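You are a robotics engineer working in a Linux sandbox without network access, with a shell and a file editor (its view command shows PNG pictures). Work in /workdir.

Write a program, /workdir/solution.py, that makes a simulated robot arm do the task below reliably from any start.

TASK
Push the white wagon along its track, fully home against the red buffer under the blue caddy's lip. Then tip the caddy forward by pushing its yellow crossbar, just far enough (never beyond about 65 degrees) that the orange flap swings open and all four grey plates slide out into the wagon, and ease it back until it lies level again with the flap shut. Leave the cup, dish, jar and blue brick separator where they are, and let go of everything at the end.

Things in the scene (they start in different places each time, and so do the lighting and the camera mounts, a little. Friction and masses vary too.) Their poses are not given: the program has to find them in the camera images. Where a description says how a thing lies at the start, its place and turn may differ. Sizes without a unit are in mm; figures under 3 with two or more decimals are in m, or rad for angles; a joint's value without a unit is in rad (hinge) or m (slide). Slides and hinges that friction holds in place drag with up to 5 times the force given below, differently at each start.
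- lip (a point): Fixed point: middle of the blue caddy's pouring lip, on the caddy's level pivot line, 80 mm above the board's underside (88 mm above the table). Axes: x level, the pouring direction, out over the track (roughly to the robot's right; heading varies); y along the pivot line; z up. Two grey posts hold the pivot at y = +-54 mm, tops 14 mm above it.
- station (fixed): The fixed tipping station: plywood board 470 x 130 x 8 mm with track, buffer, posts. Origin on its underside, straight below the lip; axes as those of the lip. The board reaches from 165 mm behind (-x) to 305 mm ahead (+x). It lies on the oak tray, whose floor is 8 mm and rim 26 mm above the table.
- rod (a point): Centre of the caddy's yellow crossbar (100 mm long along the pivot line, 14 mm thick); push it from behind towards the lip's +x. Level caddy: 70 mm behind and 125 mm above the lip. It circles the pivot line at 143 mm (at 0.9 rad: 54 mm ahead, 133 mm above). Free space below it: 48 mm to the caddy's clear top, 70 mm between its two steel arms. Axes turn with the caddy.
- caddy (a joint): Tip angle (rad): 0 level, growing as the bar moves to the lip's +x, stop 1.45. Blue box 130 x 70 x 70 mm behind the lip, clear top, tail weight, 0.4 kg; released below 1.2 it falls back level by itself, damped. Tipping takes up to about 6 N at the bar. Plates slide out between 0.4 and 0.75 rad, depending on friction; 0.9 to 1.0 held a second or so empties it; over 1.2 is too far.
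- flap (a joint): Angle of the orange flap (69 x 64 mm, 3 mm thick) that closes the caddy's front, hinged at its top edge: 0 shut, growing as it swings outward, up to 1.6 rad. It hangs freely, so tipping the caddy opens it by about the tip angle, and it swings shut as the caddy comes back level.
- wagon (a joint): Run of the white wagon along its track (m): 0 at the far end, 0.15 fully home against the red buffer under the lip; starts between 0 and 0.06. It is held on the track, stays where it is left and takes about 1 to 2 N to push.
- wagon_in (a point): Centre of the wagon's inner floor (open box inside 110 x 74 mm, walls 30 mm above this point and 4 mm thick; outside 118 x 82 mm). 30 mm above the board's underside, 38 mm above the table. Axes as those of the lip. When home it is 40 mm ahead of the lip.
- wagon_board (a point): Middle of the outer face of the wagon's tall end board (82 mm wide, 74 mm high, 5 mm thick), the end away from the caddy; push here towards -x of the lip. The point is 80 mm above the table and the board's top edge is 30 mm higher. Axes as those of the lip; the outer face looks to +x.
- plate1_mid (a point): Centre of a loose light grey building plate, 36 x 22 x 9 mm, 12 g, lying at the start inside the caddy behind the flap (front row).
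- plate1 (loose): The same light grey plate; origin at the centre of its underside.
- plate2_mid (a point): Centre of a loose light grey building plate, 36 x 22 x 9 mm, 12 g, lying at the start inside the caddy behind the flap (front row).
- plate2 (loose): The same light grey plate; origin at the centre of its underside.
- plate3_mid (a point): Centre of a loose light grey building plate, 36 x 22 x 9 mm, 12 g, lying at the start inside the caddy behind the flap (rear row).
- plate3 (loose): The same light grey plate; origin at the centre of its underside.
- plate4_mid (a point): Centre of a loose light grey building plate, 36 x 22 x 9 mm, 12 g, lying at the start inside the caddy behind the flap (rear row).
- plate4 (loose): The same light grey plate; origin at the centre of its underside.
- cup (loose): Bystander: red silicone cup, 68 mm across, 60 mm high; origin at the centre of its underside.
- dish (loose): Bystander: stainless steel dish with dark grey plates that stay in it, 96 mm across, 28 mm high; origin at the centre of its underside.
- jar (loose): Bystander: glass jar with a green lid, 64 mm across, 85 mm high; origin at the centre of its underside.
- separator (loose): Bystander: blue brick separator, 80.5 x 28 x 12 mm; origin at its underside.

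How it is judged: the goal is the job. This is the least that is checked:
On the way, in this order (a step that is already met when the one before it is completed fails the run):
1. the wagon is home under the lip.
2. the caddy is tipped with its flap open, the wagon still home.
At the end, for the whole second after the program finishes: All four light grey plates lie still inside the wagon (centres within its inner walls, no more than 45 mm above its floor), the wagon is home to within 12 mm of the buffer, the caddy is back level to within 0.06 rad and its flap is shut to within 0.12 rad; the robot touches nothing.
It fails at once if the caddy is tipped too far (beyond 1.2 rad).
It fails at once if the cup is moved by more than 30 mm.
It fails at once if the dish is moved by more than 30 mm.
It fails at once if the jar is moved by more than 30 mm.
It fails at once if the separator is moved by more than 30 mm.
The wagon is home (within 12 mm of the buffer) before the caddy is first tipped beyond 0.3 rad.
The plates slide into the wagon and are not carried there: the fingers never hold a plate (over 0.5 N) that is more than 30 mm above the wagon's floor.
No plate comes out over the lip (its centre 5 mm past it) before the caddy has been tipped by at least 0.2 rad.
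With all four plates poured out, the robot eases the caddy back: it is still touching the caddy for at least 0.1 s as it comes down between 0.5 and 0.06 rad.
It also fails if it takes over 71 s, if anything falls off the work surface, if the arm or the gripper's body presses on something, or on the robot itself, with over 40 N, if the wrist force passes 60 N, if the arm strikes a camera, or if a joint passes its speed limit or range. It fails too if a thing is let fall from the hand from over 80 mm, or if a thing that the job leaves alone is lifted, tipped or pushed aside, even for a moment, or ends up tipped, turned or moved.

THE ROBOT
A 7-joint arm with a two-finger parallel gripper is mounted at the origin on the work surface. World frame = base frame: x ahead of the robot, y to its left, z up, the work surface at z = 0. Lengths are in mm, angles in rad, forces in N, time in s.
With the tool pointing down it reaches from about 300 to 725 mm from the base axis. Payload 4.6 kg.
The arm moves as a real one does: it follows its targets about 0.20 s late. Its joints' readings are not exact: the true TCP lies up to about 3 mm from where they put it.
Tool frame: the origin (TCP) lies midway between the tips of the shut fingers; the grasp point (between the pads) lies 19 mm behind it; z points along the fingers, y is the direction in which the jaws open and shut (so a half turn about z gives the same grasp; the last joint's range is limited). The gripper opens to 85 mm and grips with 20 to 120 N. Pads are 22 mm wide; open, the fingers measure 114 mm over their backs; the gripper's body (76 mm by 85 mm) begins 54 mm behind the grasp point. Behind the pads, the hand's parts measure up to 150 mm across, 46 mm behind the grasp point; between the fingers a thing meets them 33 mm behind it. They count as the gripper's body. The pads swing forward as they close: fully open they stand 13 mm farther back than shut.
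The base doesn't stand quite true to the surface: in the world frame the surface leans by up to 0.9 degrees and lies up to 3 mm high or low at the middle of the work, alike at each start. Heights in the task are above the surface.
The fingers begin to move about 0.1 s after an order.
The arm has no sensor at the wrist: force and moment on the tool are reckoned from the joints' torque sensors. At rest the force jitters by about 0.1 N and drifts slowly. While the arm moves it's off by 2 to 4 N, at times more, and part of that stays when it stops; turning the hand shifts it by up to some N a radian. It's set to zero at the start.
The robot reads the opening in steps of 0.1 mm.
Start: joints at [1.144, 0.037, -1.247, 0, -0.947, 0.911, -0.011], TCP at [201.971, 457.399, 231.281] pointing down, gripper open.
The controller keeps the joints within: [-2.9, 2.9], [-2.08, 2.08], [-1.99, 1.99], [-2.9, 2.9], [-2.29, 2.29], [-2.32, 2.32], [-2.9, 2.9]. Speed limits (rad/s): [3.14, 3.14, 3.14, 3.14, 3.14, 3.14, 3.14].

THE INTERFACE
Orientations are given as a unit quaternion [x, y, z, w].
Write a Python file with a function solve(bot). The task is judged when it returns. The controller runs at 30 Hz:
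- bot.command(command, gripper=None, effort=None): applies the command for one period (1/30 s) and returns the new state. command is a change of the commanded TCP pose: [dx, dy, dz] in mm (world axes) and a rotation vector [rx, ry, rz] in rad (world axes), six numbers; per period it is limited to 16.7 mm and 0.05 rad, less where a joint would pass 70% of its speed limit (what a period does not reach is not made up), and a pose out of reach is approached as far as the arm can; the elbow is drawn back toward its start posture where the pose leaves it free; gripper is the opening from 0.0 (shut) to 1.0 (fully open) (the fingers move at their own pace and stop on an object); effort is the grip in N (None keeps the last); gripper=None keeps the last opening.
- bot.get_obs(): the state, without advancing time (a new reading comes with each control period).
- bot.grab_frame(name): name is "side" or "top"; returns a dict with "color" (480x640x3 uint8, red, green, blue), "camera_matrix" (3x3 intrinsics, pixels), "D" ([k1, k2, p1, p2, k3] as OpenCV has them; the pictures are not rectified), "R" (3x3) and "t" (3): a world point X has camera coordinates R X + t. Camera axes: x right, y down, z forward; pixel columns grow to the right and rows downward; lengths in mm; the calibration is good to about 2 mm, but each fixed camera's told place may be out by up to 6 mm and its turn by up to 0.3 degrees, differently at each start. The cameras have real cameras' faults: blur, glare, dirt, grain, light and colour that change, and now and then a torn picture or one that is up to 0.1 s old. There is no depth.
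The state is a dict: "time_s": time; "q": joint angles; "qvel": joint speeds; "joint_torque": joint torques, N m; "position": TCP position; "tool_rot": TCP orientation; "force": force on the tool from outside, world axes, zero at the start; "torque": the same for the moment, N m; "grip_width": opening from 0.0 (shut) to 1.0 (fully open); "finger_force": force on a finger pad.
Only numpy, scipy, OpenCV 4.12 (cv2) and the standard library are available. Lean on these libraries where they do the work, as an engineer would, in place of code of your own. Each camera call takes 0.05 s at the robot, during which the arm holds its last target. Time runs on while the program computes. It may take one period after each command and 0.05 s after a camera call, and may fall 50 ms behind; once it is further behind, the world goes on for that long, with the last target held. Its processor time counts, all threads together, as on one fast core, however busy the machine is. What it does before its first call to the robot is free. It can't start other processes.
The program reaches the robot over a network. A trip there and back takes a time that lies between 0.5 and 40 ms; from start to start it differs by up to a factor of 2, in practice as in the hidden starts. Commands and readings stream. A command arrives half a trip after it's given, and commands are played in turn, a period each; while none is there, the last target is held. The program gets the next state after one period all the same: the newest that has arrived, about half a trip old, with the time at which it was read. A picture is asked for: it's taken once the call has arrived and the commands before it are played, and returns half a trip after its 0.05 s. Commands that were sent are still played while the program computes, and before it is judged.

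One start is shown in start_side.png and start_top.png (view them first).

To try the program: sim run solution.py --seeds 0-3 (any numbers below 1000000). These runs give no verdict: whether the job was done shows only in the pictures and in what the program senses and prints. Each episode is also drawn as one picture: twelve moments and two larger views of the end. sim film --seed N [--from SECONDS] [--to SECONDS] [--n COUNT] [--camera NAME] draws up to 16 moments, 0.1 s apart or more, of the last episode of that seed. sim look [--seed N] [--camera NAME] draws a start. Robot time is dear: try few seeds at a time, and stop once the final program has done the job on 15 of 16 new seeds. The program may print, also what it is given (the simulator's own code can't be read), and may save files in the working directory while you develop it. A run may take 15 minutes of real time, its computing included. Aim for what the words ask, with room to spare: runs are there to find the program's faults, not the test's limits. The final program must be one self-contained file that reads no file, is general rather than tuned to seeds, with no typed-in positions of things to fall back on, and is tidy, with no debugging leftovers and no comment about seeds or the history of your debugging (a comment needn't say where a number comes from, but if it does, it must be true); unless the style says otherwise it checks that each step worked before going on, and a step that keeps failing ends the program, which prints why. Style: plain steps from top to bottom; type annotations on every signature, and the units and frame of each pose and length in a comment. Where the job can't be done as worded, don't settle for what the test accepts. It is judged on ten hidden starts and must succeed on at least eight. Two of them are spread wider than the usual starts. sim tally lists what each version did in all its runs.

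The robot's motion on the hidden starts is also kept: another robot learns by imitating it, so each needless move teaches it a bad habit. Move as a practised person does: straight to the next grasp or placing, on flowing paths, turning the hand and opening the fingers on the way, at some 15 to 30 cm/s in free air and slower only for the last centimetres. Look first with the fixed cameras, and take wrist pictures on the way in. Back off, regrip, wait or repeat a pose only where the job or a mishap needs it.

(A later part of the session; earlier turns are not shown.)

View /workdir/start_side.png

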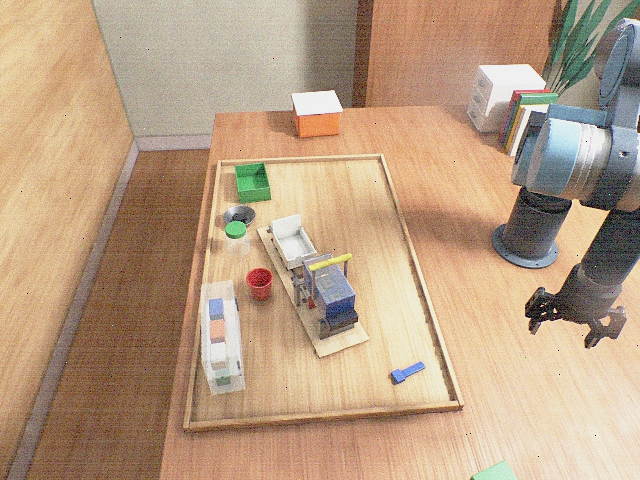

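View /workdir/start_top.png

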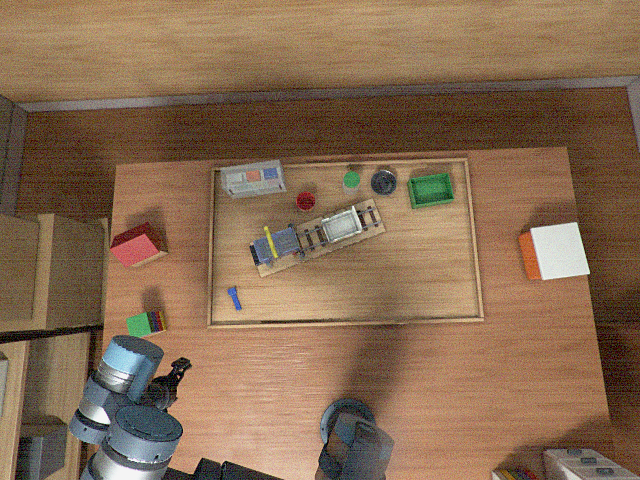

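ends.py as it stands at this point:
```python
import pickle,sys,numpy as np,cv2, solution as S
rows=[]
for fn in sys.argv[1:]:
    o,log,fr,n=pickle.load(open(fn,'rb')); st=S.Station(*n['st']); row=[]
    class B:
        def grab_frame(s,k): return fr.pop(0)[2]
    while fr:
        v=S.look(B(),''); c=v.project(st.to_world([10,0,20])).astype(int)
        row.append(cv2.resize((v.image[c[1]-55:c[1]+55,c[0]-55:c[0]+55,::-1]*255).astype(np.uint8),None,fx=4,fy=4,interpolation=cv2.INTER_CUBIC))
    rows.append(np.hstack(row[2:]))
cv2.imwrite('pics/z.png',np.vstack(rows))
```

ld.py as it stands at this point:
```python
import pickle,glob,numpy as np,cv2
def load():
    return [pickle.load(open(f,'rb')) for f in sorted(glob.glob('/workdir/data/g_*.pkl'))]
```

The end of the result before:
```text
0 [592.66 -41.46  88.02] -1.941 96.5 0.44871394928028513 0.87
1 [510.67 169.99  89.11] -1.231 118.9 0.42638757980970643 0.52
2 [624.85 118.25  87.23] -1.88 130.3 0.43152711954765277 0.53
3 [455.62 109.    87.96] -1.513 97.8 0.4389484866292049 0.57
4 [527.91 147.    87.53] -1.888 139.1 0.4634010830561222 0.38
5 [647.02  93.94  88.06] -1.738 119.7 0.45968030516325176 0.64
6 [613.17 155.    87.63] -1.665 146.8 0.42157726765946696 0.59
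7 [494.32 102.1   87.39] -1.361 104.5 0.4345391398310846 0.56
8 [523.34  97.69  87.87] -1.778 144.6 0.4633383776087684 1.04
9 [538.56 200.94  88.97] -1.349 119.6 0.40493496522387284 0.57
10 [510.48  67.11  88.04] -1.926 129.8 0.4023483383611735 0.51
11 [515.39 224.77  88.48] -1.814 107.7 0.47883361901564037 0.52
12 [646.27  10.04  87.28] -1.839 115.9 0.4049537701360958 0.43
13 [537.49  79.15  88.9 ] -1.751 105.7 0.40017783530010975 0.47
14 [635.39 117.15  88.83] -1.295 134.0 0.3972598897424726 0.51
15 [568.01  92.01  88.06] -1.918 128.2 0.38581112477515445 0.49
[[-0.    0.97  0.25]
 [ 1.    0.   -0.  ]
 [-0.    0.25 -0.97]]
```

```bash
cd /workdir; mkdir -p old; mv data/r_* old; cat solution.py wrap.txt > dev.py; sim run dev.py --seeds 1,2,6,9,11,13 | grep -v drawn; python3 ends.py data/r_*
```

View /workdir/pics/z.png

```text
seed 1: ran (16.88 s, 0.55 s of it while the program computed)
  peaks (forces smoothed over 0.04 s; joint_speed as a share of its limit): {'wrist_N': 16.84, 'joint_speed': 0.34}
  printed:
    touch [3. 0. 0.] Station(lip=array([510.66880934, 169.98166333,  89.09782289]), heading=np.float64(-1.2311776188779697), gap=np.float64(118.8543887196352))
    angle 0.92
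    0.0 0.0
    /workdir/data/r_1799221159010828621.pkl
seed 2: ran (17.63 s, 0.82 s of it while the program computed)
  peaks (forces smoothed over 0.04 s; joint_speed as a share of its limit): {'wrist_N': 16.8, 'joint_speed': 0.24}
  printed:
    touch [6.2 0.  0. ] Station(lip=array([624.80496963, 118.19504411,  87.21142089]), heading=np.float64(-1.8794459582857146), gap=np.float64(129.6632886478837))
    angle 0.9400000000000001
    0.0 0.0
    /workdir/data/r_1799221160824451183.pkl
seed 6: ran (17.88 s, 0.61 s of it while the program computed)
  peaks (forces smoothed over 0.04 s; joint_speed as a share of its limit): {'wrist_N': 18.26, 'joint_speed': 0.26}
  printed:
    touch [-1.4  0.   0. ] Station(lip=array([613.21169885, 154.96592885,  87.63422309]), heading=np.float64(-1.6643368718334617), gap=np.float64(146.8442968761681))
    angle 0.9400000000000001
    0.0 0.0
    /workdir/data/r_1799221159456861915.pkl
seed 9: ran (16.81 s, 0.52 s of it while the program computed)
  peaks (forces smoothed over 0.04 s; joint_speed as a share of its limit): {'wrist_N': 16.37, 'joint_speed': 0.33}
  printed:
    touch [ 3.5 -0.   0. ] Station(lip=array([494.21443428, 102.12939403,  87.36514528]), heading=np.float64(-1.3596096221255545), gap=np.float64(104.90160235579668))
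    angle 0.92
    0.0 2.0
    /workdir/data/r_1799221158737787234.pkl
seed 11: ran (17.54 s, 0.65 s of it while the program computed)
  peaks (forces smoothed over 0.04 s; joint_speed as a share of its limit): {'wrist_N': 18.23, 'joint_speed': 0.26}
  printed:
    touch [-2.9 -0.   0. ] Station(lip=array([510.70598623,  67.07506887,  87.99713732]), heading=np.float64(-1.9259690380767058), gap=np.float64(130.60657087892452))
    angle 0.9400000000000001
    0.0 -2.0
    /workdir/data/r_1799221177649192544.pkl
seed 13: ran (17.22 s, 0.6 s of it while the program computed)
  peaks (forces smoothed over 0.04 s; joint_speed as a share of its limit): {'wrist_N': 19.83, 'joint_speed': 0.27}
  printed:
    touch [-0.  0.  0.] Station(lip=array([537.2834689 ,  79.30470527,  88.88975489]), heading=np.float64(-1.7514750101584815), gap=np.float64(106.03347029248295))
    angle 0.9400000000000001
    0.0 2.0
    /workdir/data/r_1799221176476119616.pkl
6 run
```

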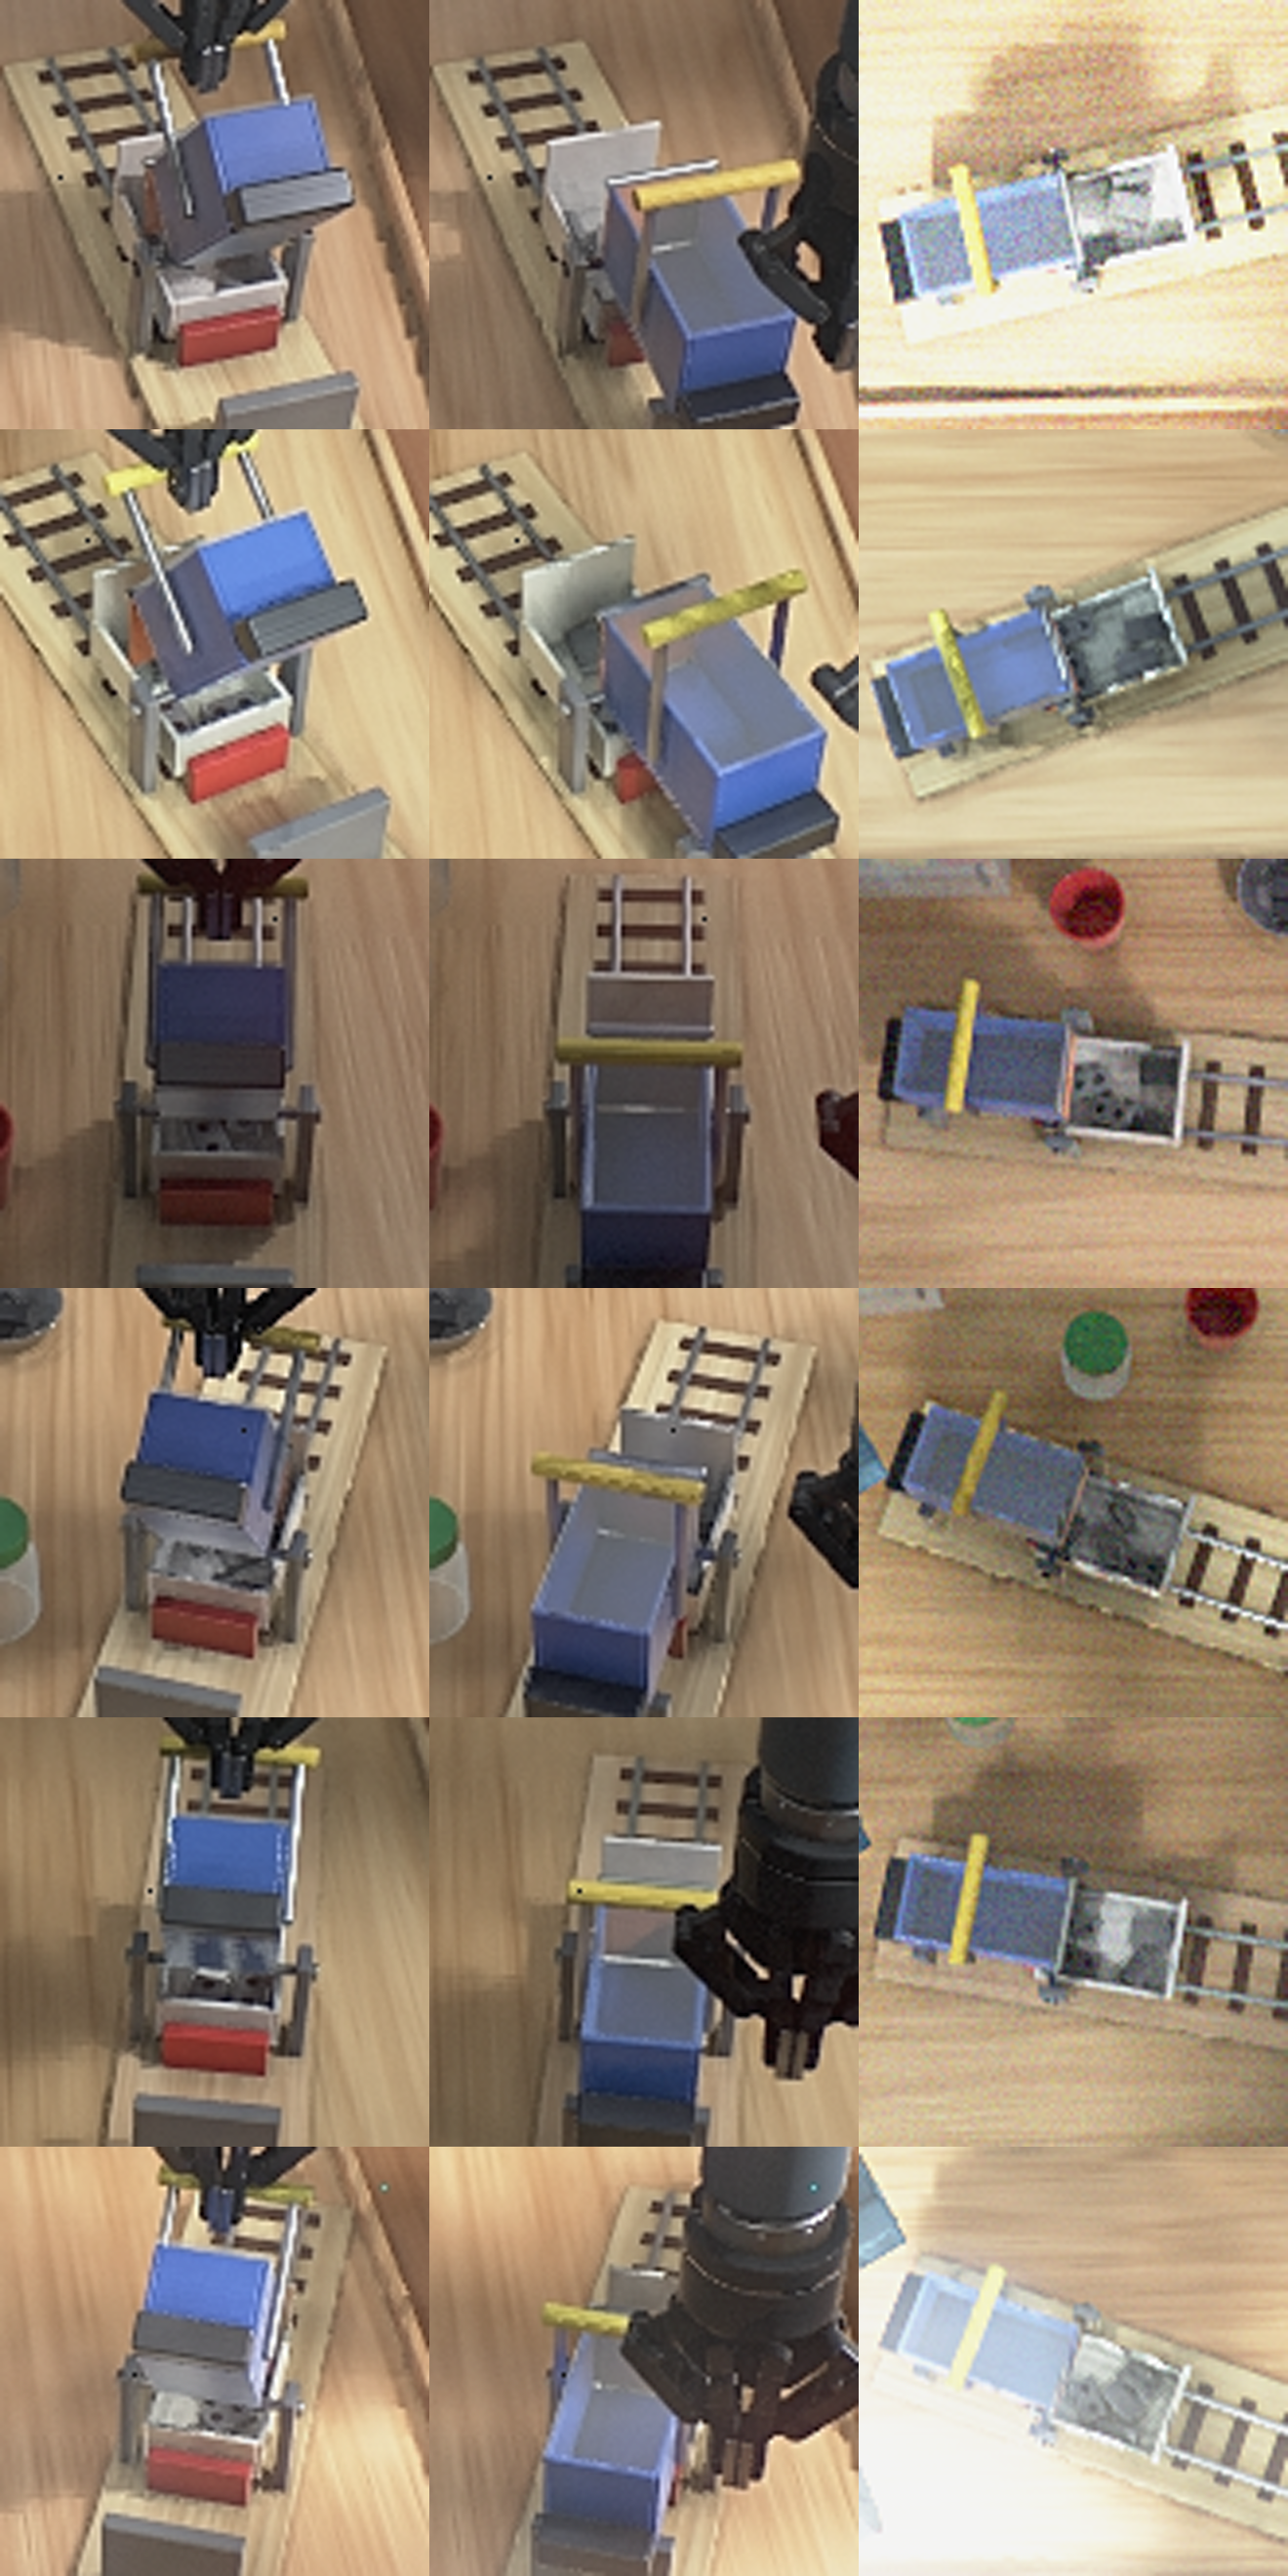

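```bash
cd /workdir; cat > t3.py <<'E'
import pickle,glob,numpy as np,cv2, solution as S
np.set_printoptions(suppress=True,linewidth=200,precision=1)
rows=[]
def patch(v,st,x0,x1,hy,z):
    X,Y=np.meshgrid(np.arange(x0,x1,2.),np.arange(-hy,hy+1,2.))
    return S.sample(v.image,v.project(st.to_world(np.dstack([X,Y,0*X+z]))))
for fn in sorted(glob.glob('data/r_*')):
    o,log,fr,n=pickle.load(open(fn,'rb')); st=S.Station(*n['st']); row=[]
    k=fr[6][1]
    P=st.to_lip(np.array([l[1]['position'] for l in log])); F=np.array([l[1]['force'] for l in log])@st.axes
    print('up fx',F[k-85:k:6,0],'\n   fz',F[k-85:k:6,2],'\ndn x ',P[k:k+105:6,0],'\n   fx',F[k:k+105:6,0],'\n   fz',F[k:k+105:6,2])
    class B:
        def grab_frame(s,k): return fr.pop(0)[2]
    V=[S.look(B(),'',n['shift'][i]) for i in (0,1,0,0,1)]
    row=[patch(V[1],st,-130,0,35,7),patch(V[4],st,-130,0,35,7),patch(V[0],st,-130,0,35,7),patch(V[3],st,-130,0,35,7),patch(V[1],st,-15+st.gap,95+st.gap,35,-45),patch(V[4],st,-15,95,35,-45)]
    rows.append(np.hstack(row))
cv2.imwrite('pics/z.png',cv2.resize(np.vstack(rows)[...,::-1]*255,None,fx=4,fy=4))
E
python3 t3.py
```

View /workdir/pics/z.png

```text
up fx [ -1.5  -1.5  -3.1  -2.9 -12.3 -10.2  -7.7  -6.6  -5.9  -4.9  -5.5  -4.7  -3.7 -12.1 -13.3] 
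   fz [-0.3 -1.5 -0.9 -1.9  5.9  4.6  2.4  2.7  0.6 -1.3 -1.5  0.1  0.1  1.3  2.5] 
dn x  [  47.    47.    47.    47.    46.6   37.6   22.7    6.9   -9.   -24.9  -40.6  -55.9  -69.9  -80.2  -89.8  -99.6 -107.6 -116.8] 
   fx [-13.5 -13.6 -13.5 -13.6  -8.6  -1.7  -1.1  -2.1  -2.3  -2.   -2.4  -3.6  -3.2  -2.   -0.5  -0.1  -0.   -0.8] 
   fz [ 2.7  2.6  2.7  2.8  4.5 -3.4 -3.7 -2.9 -1.8 -1.8  1.3  2.1  0.6 -3.3 -1.8 -2.3 -3.  -3.2]
up fx [ -1.8  -3.8  -3.5  -4.4 -15.8 -12.7  -9.   -9.1  -7.8  -7.6  -6.6  -5.2  -4.6  -5.9  -6.2] 
   fz [ 1.8  1.6  1.1  0.6 10.8  7.5  6.5  4.9  3.1  0.3  0.2  2.7  1.2 -0.6 -1.6] 
dn x  [  47.2   47.3   47.3   47.3   46.8   37.    22.     6.3   -9.6  -25.5  -41.2  -56.6  -70.7  -80.9  -90.5 -100.3 -108.2 -117.4] 
   fx [-6.2 -5.9 -5.9 -5.4 -3.8 -2.6 -2.8 -3.3 -4.6 -5.  -4.4 -6.  -6.8 -4.3 -2.4 -3.  -2.7 -2.6] 
   fz [-1.5 -0.9 -1.   0.1  1.  -1.7 -2.  -1.5 -0.6 -0.8  1.9  4.4  4.4 -1.1 -0.5 -0.9 -1.  -1.8]
up fx [-1.1  0.3 -1.4  0.  -7.1 -7.  -6.2 -7.2 -4.6 -3.9 -3.5 -2.7 -1.8 -2.7 -2.7] 
   fz [ 1.6  1.7  0.6 -0.2  5.1  6.2  4.6  4.7  3.7  3.1  2.1  2.3  0.2 -1.5 -1.2] 
dn x  [  42.7   42.7   42.8   42.8   41.7   30.8   15.6   -0.2  -16.1  -31.9  -47.5  -62.7  -76.4  -86.4  -96.1 -105.8 -113.4 -123.4] 
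   fx [-2.8 -2.8 -2.5 -2.1 -0.5  1.3 -0.5 -0.5  0.1  0.3  0.2  0.3 -0.7 -1.7  0.9  1.2  0.1  0.6] 
   fz [-1.7 -1.7 -1.3 -0.5 -0.8  0.   0.5 -0.8 -1.6 -1.6 -1.5 -1.5 -1.4 -1.7  0.2  0.7  0.3 -0.4]
up fx [ 0.7  0.3  0.  -0.4 -8.3 -6.6 -5.3 -4.9 -4.2 -3.5 -2.7 -2.  -2.5 -6.9 -8.3] 
   fz [ 1.2  0.9  0.1 -0.5  4.1  4.5  4.7  4.5  0.1 -0.4  1.1  0.6 -0.6 -1.7 -0.9] 
dn x  [  49.6   49.6   49.7   49.7   48.8   38.7   23.4    7.6   -8.3  -24.1  -39.7  -54.9  -68.6  -78.5  -88.2  -97.9 -105.7 -115.2] 
   fx [-8.3 -8.1 -7.8 -7.5 -3.   0.8  0.3  0.1  0.5  0.2 -0.3 -0.1 -1.5 -1.   0.9  0.3  0.8  0.5] 
   fz [ 0.1  0.9  2.3  3.8 -1.6 -0.7 -0.9 -1.5 -1.6 -1.6 -1.4 -0.9 -2.  -2.7 -0.4 -1.4 -1.5 -2.1]
up fx [-0.2 -0.7 -1.1 -0.4 -9.9 -8.4 -6.6 -6.  -4.3 -3.9 -3.7 -3.1 -2.1 -3.5 -3.7] 
   fz [ 1.7  1.   0.9  0.6  6.9  5.6  5.1  4.9  4.4  3.8  2.9  2.6  0.3 -2.1 -2.2] 
dn x  [  44.1   44.2   44.2   44.2   42.8   31.6   16.4    0.7  -15.2  -31.   -46.6  -61.9  -75.2  -85.2  -95.1 -104.7 -112.3 -122.6] 
   fx [-4.1 -4.  -3.8 -3.5 -1.7 -0.9 -1.4 -0.8 -0.6 -1.   0.  -1.1 -1.7 -1.6  1.1  1.3  0.3  0.9] 
   fz [-2.8 -2.8 -2.1 -2.  -2.  -0.1  1.2  0.1 -0.4  0.4 -0.1 -0.6  0.2 -1.3  1.   0.  -1.6 -2.8]
up fx [ 0.8  0.5  0.3  0.4 -7.2 -6.1 -6.3 -4.2 -3.5 -4.  -3.1 -2.  -1.2 -5.3 -6.7] 
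   fz [ 0.9  0.2  1.   0.8  5.6  4.8  5.6  4.8  4.8  3.4  2.2  2.1 -0.  -1.1 -0.7] 
dn x  [  40.8   40.8   40.8   40.8   40.3   31.2   16.3    0.6  -15.2  -31.   -46.6  -61.8  -75.8  -86.1  -95.7 -105.5 -113.5 -122.1] 
   fx [-6.7 -6.7 -6.6 -6.7 -3.   1.3  0.7 -0.5 -0.8  0.2  0.  -0.2 -0.7 -0.7  1.6  1.9  1.   1. ] 
   fz [-0.6 -0.6 -0.4 -0.2  1.3 -0.5 -0.8 -2.1 -0.7 -1.  -0.7 -1.5 -1.3 -0.2  0.9  0.8  1.1  0.1]
Traceback (most recent call last):
  File "/workdir/t3.py", line 17, in <module>
    cv2.imwrite('pics/z.png',cv2.resize(np.vstack(rows)[...,::-1]*255,None,fx=4,fy=4))
                                        ~~~~~~~~~^^^^^^
ValueError: all the input array dimensions except for the concatenation axis must match exactly, but along dimension 1, the array at index 0 has size 370 and the array at index 1 has size 371
```

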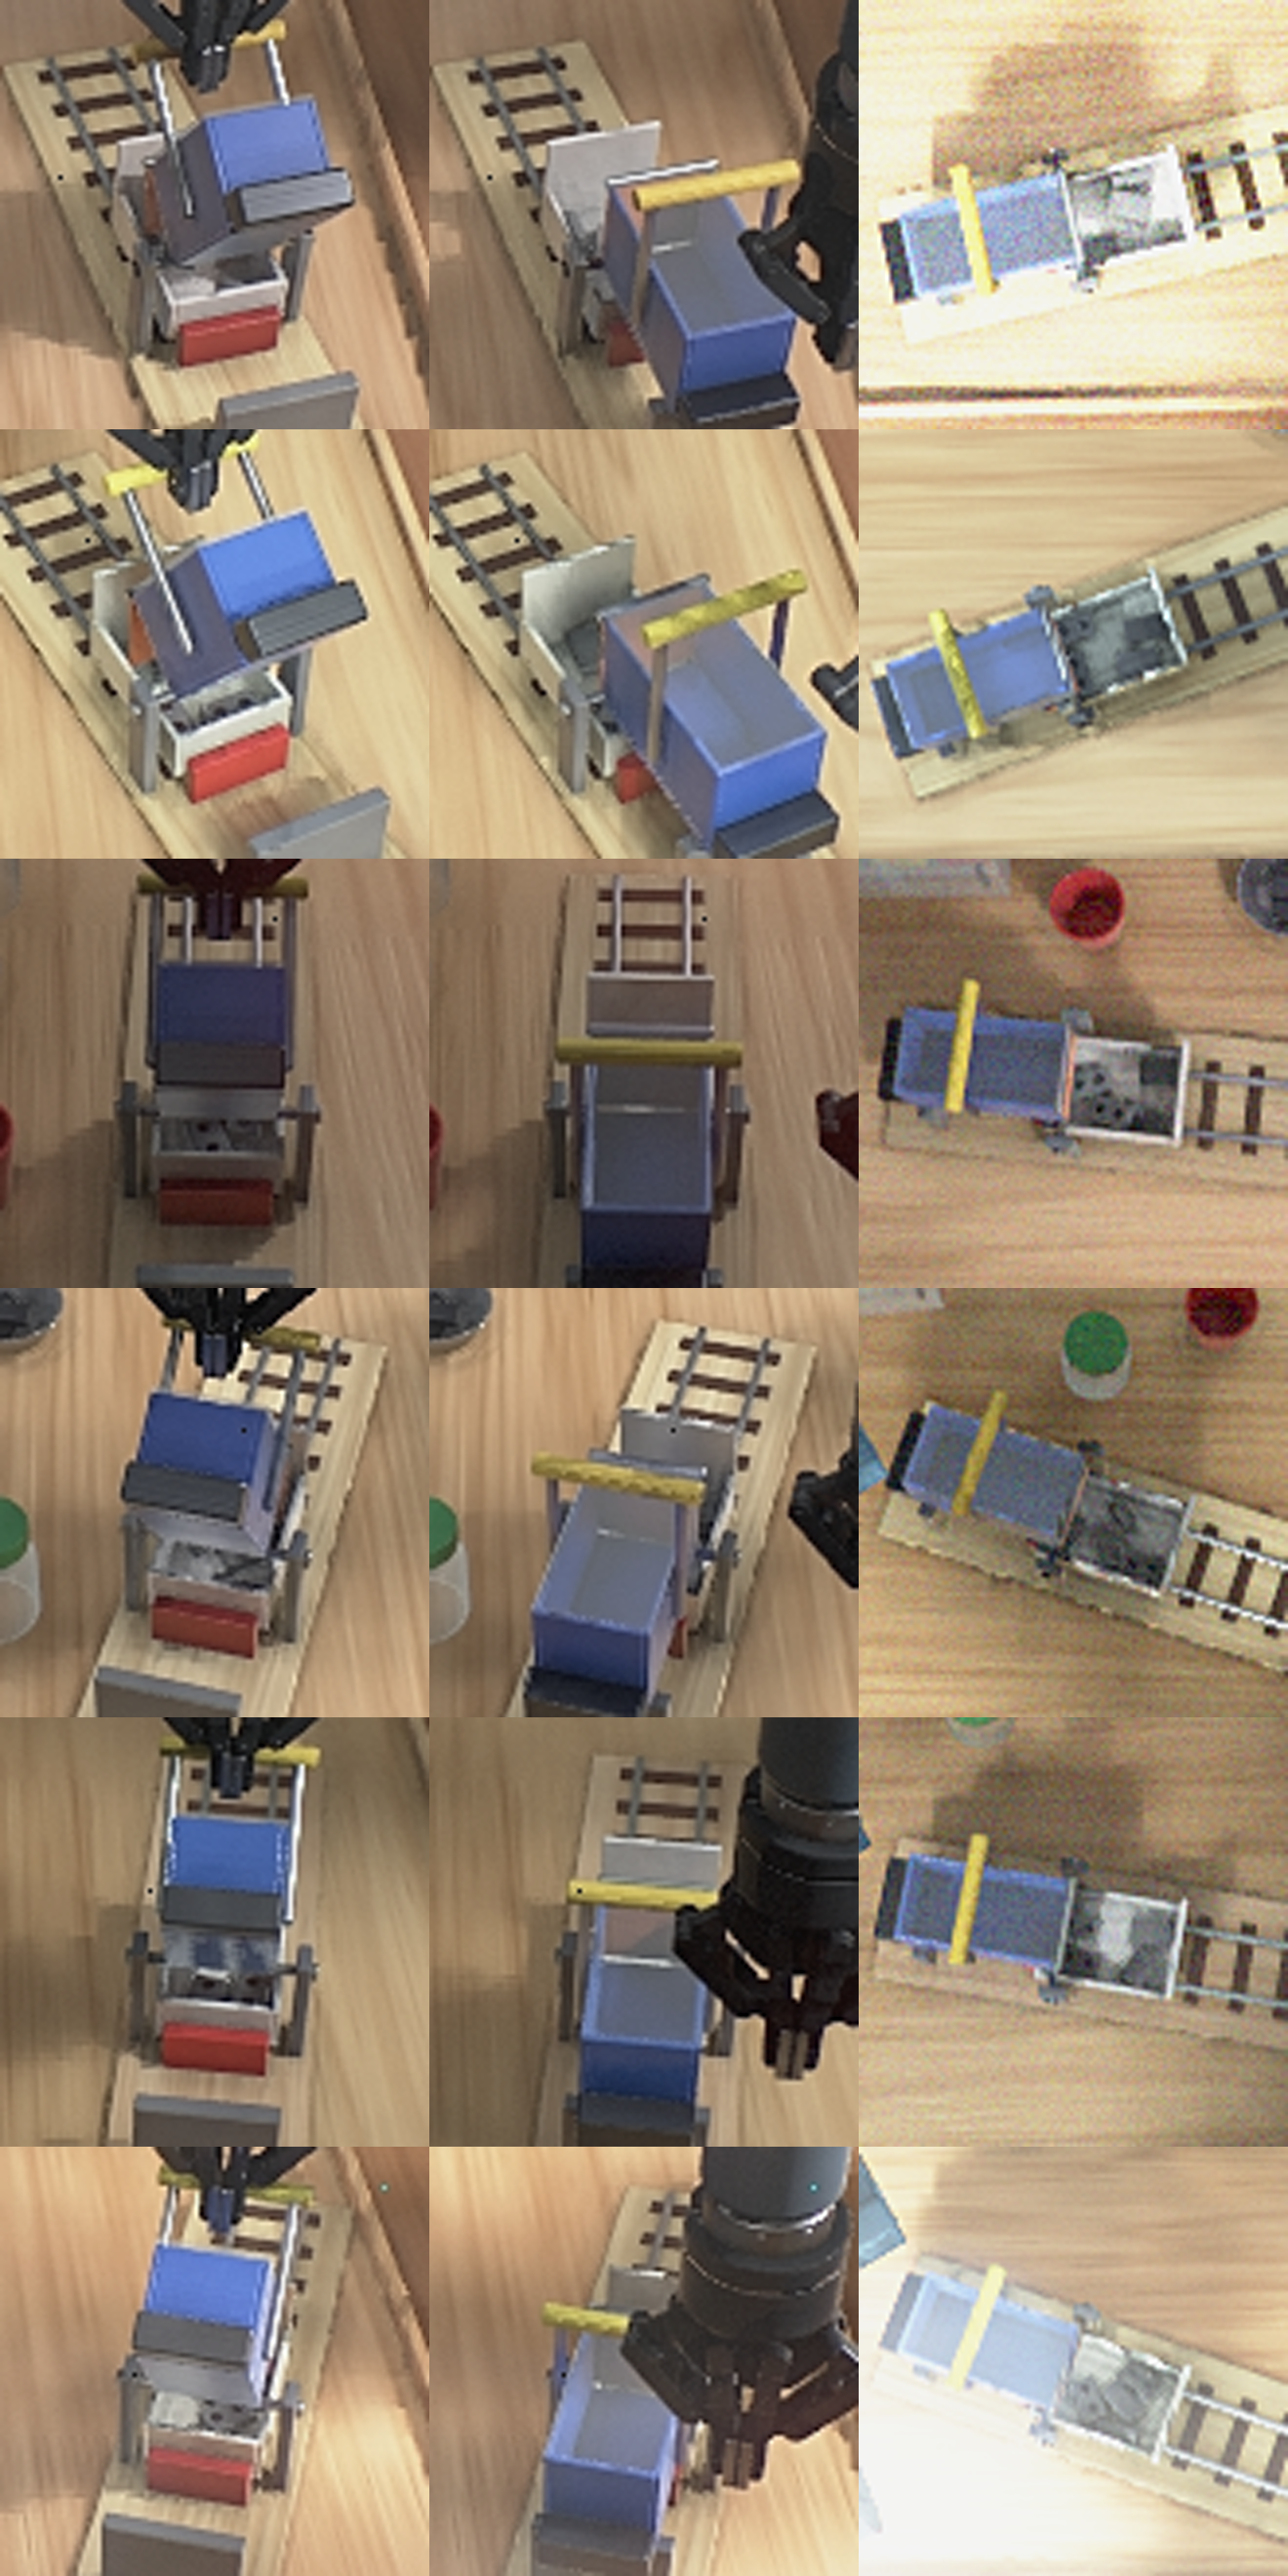

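```bash
cd /workdir; cat > t4.py <<'E'
import pickle,glob,numpy as np,cv2,sys, solution as S
np.set_printoptions(suppress=True,linewidth=220,precision=1)
for fn in sys.argv[1:]:
    o,log,fr,n=pickle.load(open(fn,'rb')); st=S.Station(*n['st'])
    C=st.to_lip(o['position']+np.cumsum([l[0][:3] for l in log],0))
    P=st.to_lip(np.array([l[1]['position'] for l in log])); F=np.array([l[1]['force'] for l in log])@st.axes
    k=fr[6][1]; e=np.argmax(np.where(np.arange(len(C))>k-60,C[:,0],-1e3)[:k]>C[k-1,0]-.01); s=slice(e-6,e+16,1)
    print(fn[-10:],'\n dx',P[s,0]-C[k-1,0],'\n fx',F[s,0],'\n fz',F[s,2])
E
python3 t4.py data/r_* old/r_*; sed -i 's/np.arange(x0,x1,2.)/x0+np.arange(0,round(x1-x0),2.)/; /print(/d' t3.py; python3 t3.py; sim film --seed 9 --from 10 --to 11.5 --n 16 --camera side
```

View /workdir/pics/z.png

```text
787234.pkl 
 dx [-25.8 -23.2 -20.6 -18.  -15.5 -13.  -10.6  -8.4  -6.4  -4.8  -3.6  -2.6  -2.   -1.5  -1.3  -1.1  -1.   -1.   -1.   -0.9  -0.9  -0.9] 
 fx [ -4.8  -4.7  -5.   -4.7  -4.3  -4.3  -4.2  -3.8  -3.8  -3.7  -4.1  -4.1  -6.1  -8.9 -10.8 -12.1 -12.7 -12.9 -13.  -13.1 -13.3 -13.3] 
 fz [ 0.9  0.7  0.4  0.1  0.2  0.6  0.4  0.6  0.5  0.1 -0.3 -1.  -0.3  0.5  0.9  1.3  1.5  2.   2.2  2.3  2.5  2.5]
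828621.pkl 
 dx [-25.7 -23.1 -20.5 -18.  -15.4 -12.9 -10.5  -8.3  -6.4  -4.8  -3.5  -2.6  -1.9  -1.4  -1.1  -0.8  -0.7  -0.5  -0.4  -0.4  -0.3  -0.3] 
 fx [-6.3 -5.9 -5.9 -5.2 -5.5 -5.  -5.  -4.7 -4.6 -4.6 -4.8 -5.1 -5.3 -5.6 -5.9 -5.9 -6.  -6.  -6.2 -6.1 -6.1 -6.2] 
 fz [ 2.3  2.3  2.8  2.7  2.6  1.6  1.7  1.6  1.9  1.2  0.4  0.6  0.2  0.  -0.3 -0.6 -0.7 -1.  -1.  -1.3 -1.5 -1.6]
861915.pkl 
 dx [-26.4 -23.8 -21.2 -18.7 -16.1 -13.6 -11.1  -8.9  -6.8  -5.2  -3.8  -2.8  -2.1  -1.6  -1.2  -1.   -0.8  -0.7  -0.6  -0.5  -0.4  -0.4] 
 fx [-3.2 -3.  -3.  -2.7 -2.3 -2.4 -2.1 -2.1 -1.9 -1.8 -1.8 -2.2 -2.2 -2.4 -2.7 -2.7 -2.8 -2.4 -2.7 -2.6 -2.6 -2.7] 
 fz [ 2.8  2.7  3.   2.3  2.3  2.   1.6  1.8  1.   0.2 -0.3 -0.8 -1.  -1.3 -1.5 -1.5 -1.7 -1.4 -1.4 -1.3 -1.3 -1.2]
451183.pkl 
 dx [-26.4 -23.8 -21.2 -18.7 -16.1 -13.6 -11.2  -8.9  -6.9  -5.2  -3.9  -2.9  -2.2  -1.7  -1.4  -1.2  -1.1  -1.1  -1.   -1.   -1.   -0.9] 
 fx [-2.6 -2.3 -2.3 -2.  -2.  -1.6 -1.3 -1.5 -2.  -2.5 -3.  -2.7 -2.8 -4.4 -6.  -6.9 -7.5 -7.8 -8.  -8.  -8.3 -8.3] 
 fz [ 1.3  1.4  1.2  0.6  1.2  1.2  1.   0.5 -0.1 -0.6 -1.2 -1.8 -1.9 -1.5 -1.5 -1.7 -1.4 -1.3 -1.2 -1.1 -1.1 -0.9]
119616.pkl 
 dx [-25.7 -23.2 -20.6 -18.  -15.5 -13.  -10.6  -8.3  -6.4  -4.8  -3.6  -2.7  -2.   -1.5  -1.1  -0.9  -0.7  -0.6  -0.5  -0.4  -0.4  -0.3] 
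 fx [-4.2 -4.2 -3.5 -3.1 -3.6 -2.8 -2.5 -2.4 -2.2 -2.1 -2.4 -2.7 -3.  -3.2 -3.5 -3.5 -3.7 -3.6 -3.6 -3.8 -3.8 -3.7] 
 fz [ 2.2  2.5  2.9  2.6  2.8  2.5  2.3  2.   1.4  0.3 -0.4 -1.  -1.7 -1.9 -2.6 -2.1 -2.1 -2.1 -2.  -2.1 -2.1 -2.2]
192544.pkl 
 dx [-25.7 -23.1 -20.6 -18.  -15.5 -13.  -10.6  -8.4  -6.4  -4.9  -3.6  -2.7  -2.   -1.5  -1.2  -1.   -0.9  -0.8  -0.8  -0.7  -0.7  -0.7] 
 fx [-2.4 -2.5 -2.  -2.  -1.7 -2.2 -1.4 -1.1 -1.2 -1.2 -1.5 -1.3 -1.3 -2.7 -4.4 -5.3 -6.1 -6.2 -6.4 -6.5 -6.6 -6.7] 
 fz [ 2.1  2.   1.5  2.1  1.5  1.5  1.5  1.2  0.8 -0.  -0.4 -0.8 -0.7 -0.9 -1.1 -1.1 -1.3 -1.1 -1.  -0.8 -0.8 -0.7]
094806.pkl 
 dx [-25.5 -22.9 -20.3 -17.8 -15.3 -12.8 -10.5  -8.3  -6.3  -4.8  -3.5  -2.6  -1.9  -1.4  -1.1  -0.8  -0.7  -0.5  -0.5  -0.4  -0.4  -0.3] 
 fx [-2.4 -2.6 -2.7 -2.9 -3.3 -3.1 -2.5 -2.3 -2.2 -1.8 -1.9 -2.1 -2.2 -2.2 -2.2 -2.4 -2.4 -2.5 -2.4 -2.4 -2.6 -2.6] 
 fz [2.2 2.3 2.  1.8 1.5 1.6 1.3 1.3 1.3 1.2 1.1 1.  1.  1.  1.1 1.2 1.1 1.  0.9 0.7 0.7 0.7]
722973.pkl 
 dx [-25.5 -22.9 -20.3 -17.8 -15.3 -12.8 -10.4  -8.1  -6.2  -4.6  -3.4  -2.5  -1.8  -1.3  -1.   -0.7  -0.6  -0.5  -0.4  -0.3  -0.3  -0.3] 
 fx [-3.9 -4.4 -4.2 -4.1 -4.2 -3.8 -4.1 -3.1 -2.9 -2.9 -2.9 -3.  -2.6 -3.  -3.  -2.8 -2.9 -2.9 -2.8 -2.8 -2.8 -2.8] 
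 fz [ 1.5  1.5  1.7  1.8  1.6  1.2  1.1  1.1  0.7  0.5  0.3  0.2  0.2 -0.  -0.  -0.  -0.1 -0.1 -0.1 -0.   0.1  0. ]
picture: /workdir/pics/part_0_9.png
[ WARN:0@0.312] global loadsave.cpp:1063 imwrite_ Unsupported depth image for selected encoder is fallbacked to CV_8U.
```

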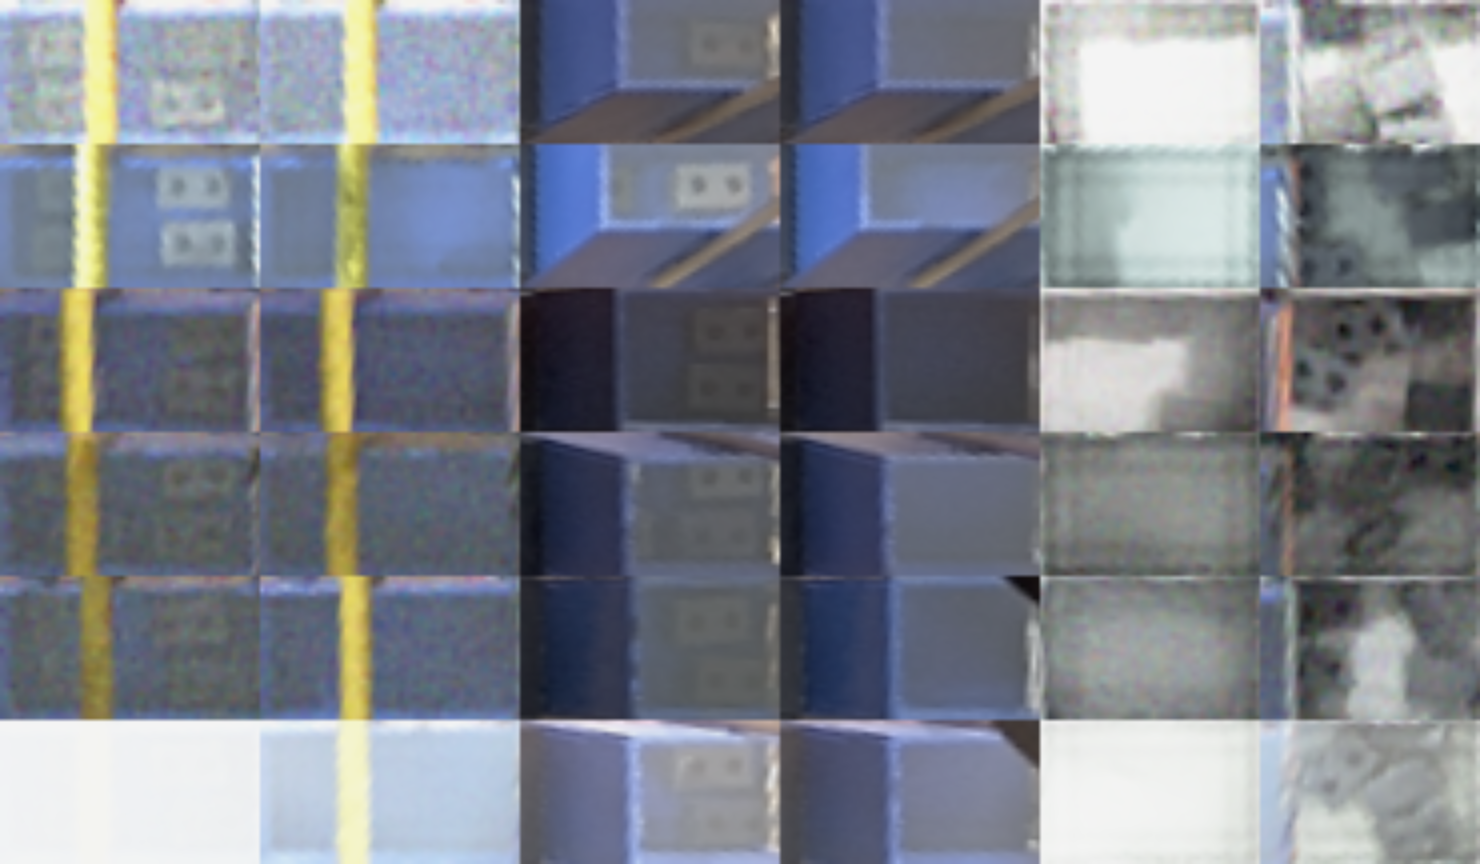

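```bash
cd /workdir; cat > t5.py <<'E'
import pickle,glob,numpy as np,cv2, solution as S
from ld import load
np.set_printoptions(suppress=True,linewidth=200,precision=3)
def patch(v,st,x0,x1,hy,z):
    X,Y=np.meshgrid(x0+np.arange(0,round(x1-x0),2.),np.arange(-hy,hy+1,2.))
    return S.sample(v.image,v.project(st.to_world(np.dstack([X,Y,0*X+z]))))
def clutter(v,st,g):
    p=patch(v,st,12+g,86+g,28,-44).mean(2); ref=np.percentile(patch(v,st,10+g,104+g,42,-20).mean(2),95)
    d=cv2.GaussianBlur(p,(0,0),1)-cv2.GaussianBlur(p,(0,0),3)
    return np.median(abs(d))/p.mean(), p.mean()/ref, np.percentile(p,25)/ref
def plate(v,st):
    p=patch(v,st,-58,-6,28,7)[...,0]
    p=cv2.GaussianBlur(p,(0,0),1.)
    o=cv2.morphologyEx(p,cv2.MORPH_OPEN,np.ones((6,6)))
    return (o.max()-np.percentile(o,20))/p.mean(), (o.max()-np.percentile(o,20))/(p-cv2.GaussianBlur(p,(0,0),1.)).std()
class B:
    def __init__(s,fr): s.fr=fr
    def grab_frame(s,k): return s.fr.pop(0)
for o,fr in load():
    st,V,_=S.fit_station([S.look(B(fr[k]),'') for k in('side','top')]); print(np.array(clutter(V[1],st,st.gap)),np.array(plate(V[1],st)))
print()
for fn in sorted(glob.glob('data/r_*')):
    o,log,fr,n=pickle.load(open(fn,'rb')); st=S.Station(*n['st']); b=B([f[2] for f in fr])
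    V=[S.look(b,'',n['shift'][i]) for i in (0,1,0,0,1)]
    print(np.array(clutter(V[1],st,st.gap)),np.array(clutter(V[4],st,0)),np.array(plate(V[1],st)),np.array(plate(V[4],st)))
E
python3 t5.py
```

```text
[0.018 0.817 0.664] [ 0.255 26.123]
[0.009 0.885 0.857] [ 0.215 10.953]
[0.015 0.777 0.734] [ 0.171 10.476]
[0.009 0.735 0.712] [0.112 8.15 ]
[0.011 0.795 0.765] [0.044 5.98 ]
[0.009 0.896 0.82 ] [ 0.282 32.13 ]
[0.022 0.745 0.6  ] [0.152 9.176]
[0.002 0.955 0.97 ] [0.082 5.579]
[0.014 0.851 0.672] [0.057 7.545]
[0.016 0.746 0.607] [0.097 9.744]
[0.002 0.982 0.978] [ 0.043 41.962]
[0.011 0.863 0.808] [0.075 5.311]
[0.016 0.833 0.655] [ 0.254 21.925]
[0.014 0.861 0.807] [0.092 8.735]
[0.01  0.835 0.798] [ 0.121 10.962]
[0.013 0.869 0.829] [ 0.122 12.501]

[0.002 0.956 0.973] [0.041 0.755 0.65 ] [0.082 5.303] [0.054 6.476]
[0.01  0.886 0.858] [0.042 0.565 0.454] [ 0.215 10.947] [ 0.052 16.416]
[0.023 0.743 0.601] [0.062 0.451 0.328] [0.155 9.543] [ 0.18  11.188]
[0.014 0.779 0.738] [0.044 0.514 0.414] [ 0.194 11.722] [ 0.158 13.075]
[0.015 0.863 0.802] [0.052 0.609 0.462] [0.101 8.809] [0.048 4.593]
[0.002 0.981 0.977] [0.027 0.708 0.643] [ 0.006 12.489] [ 0.024 17.095]
```

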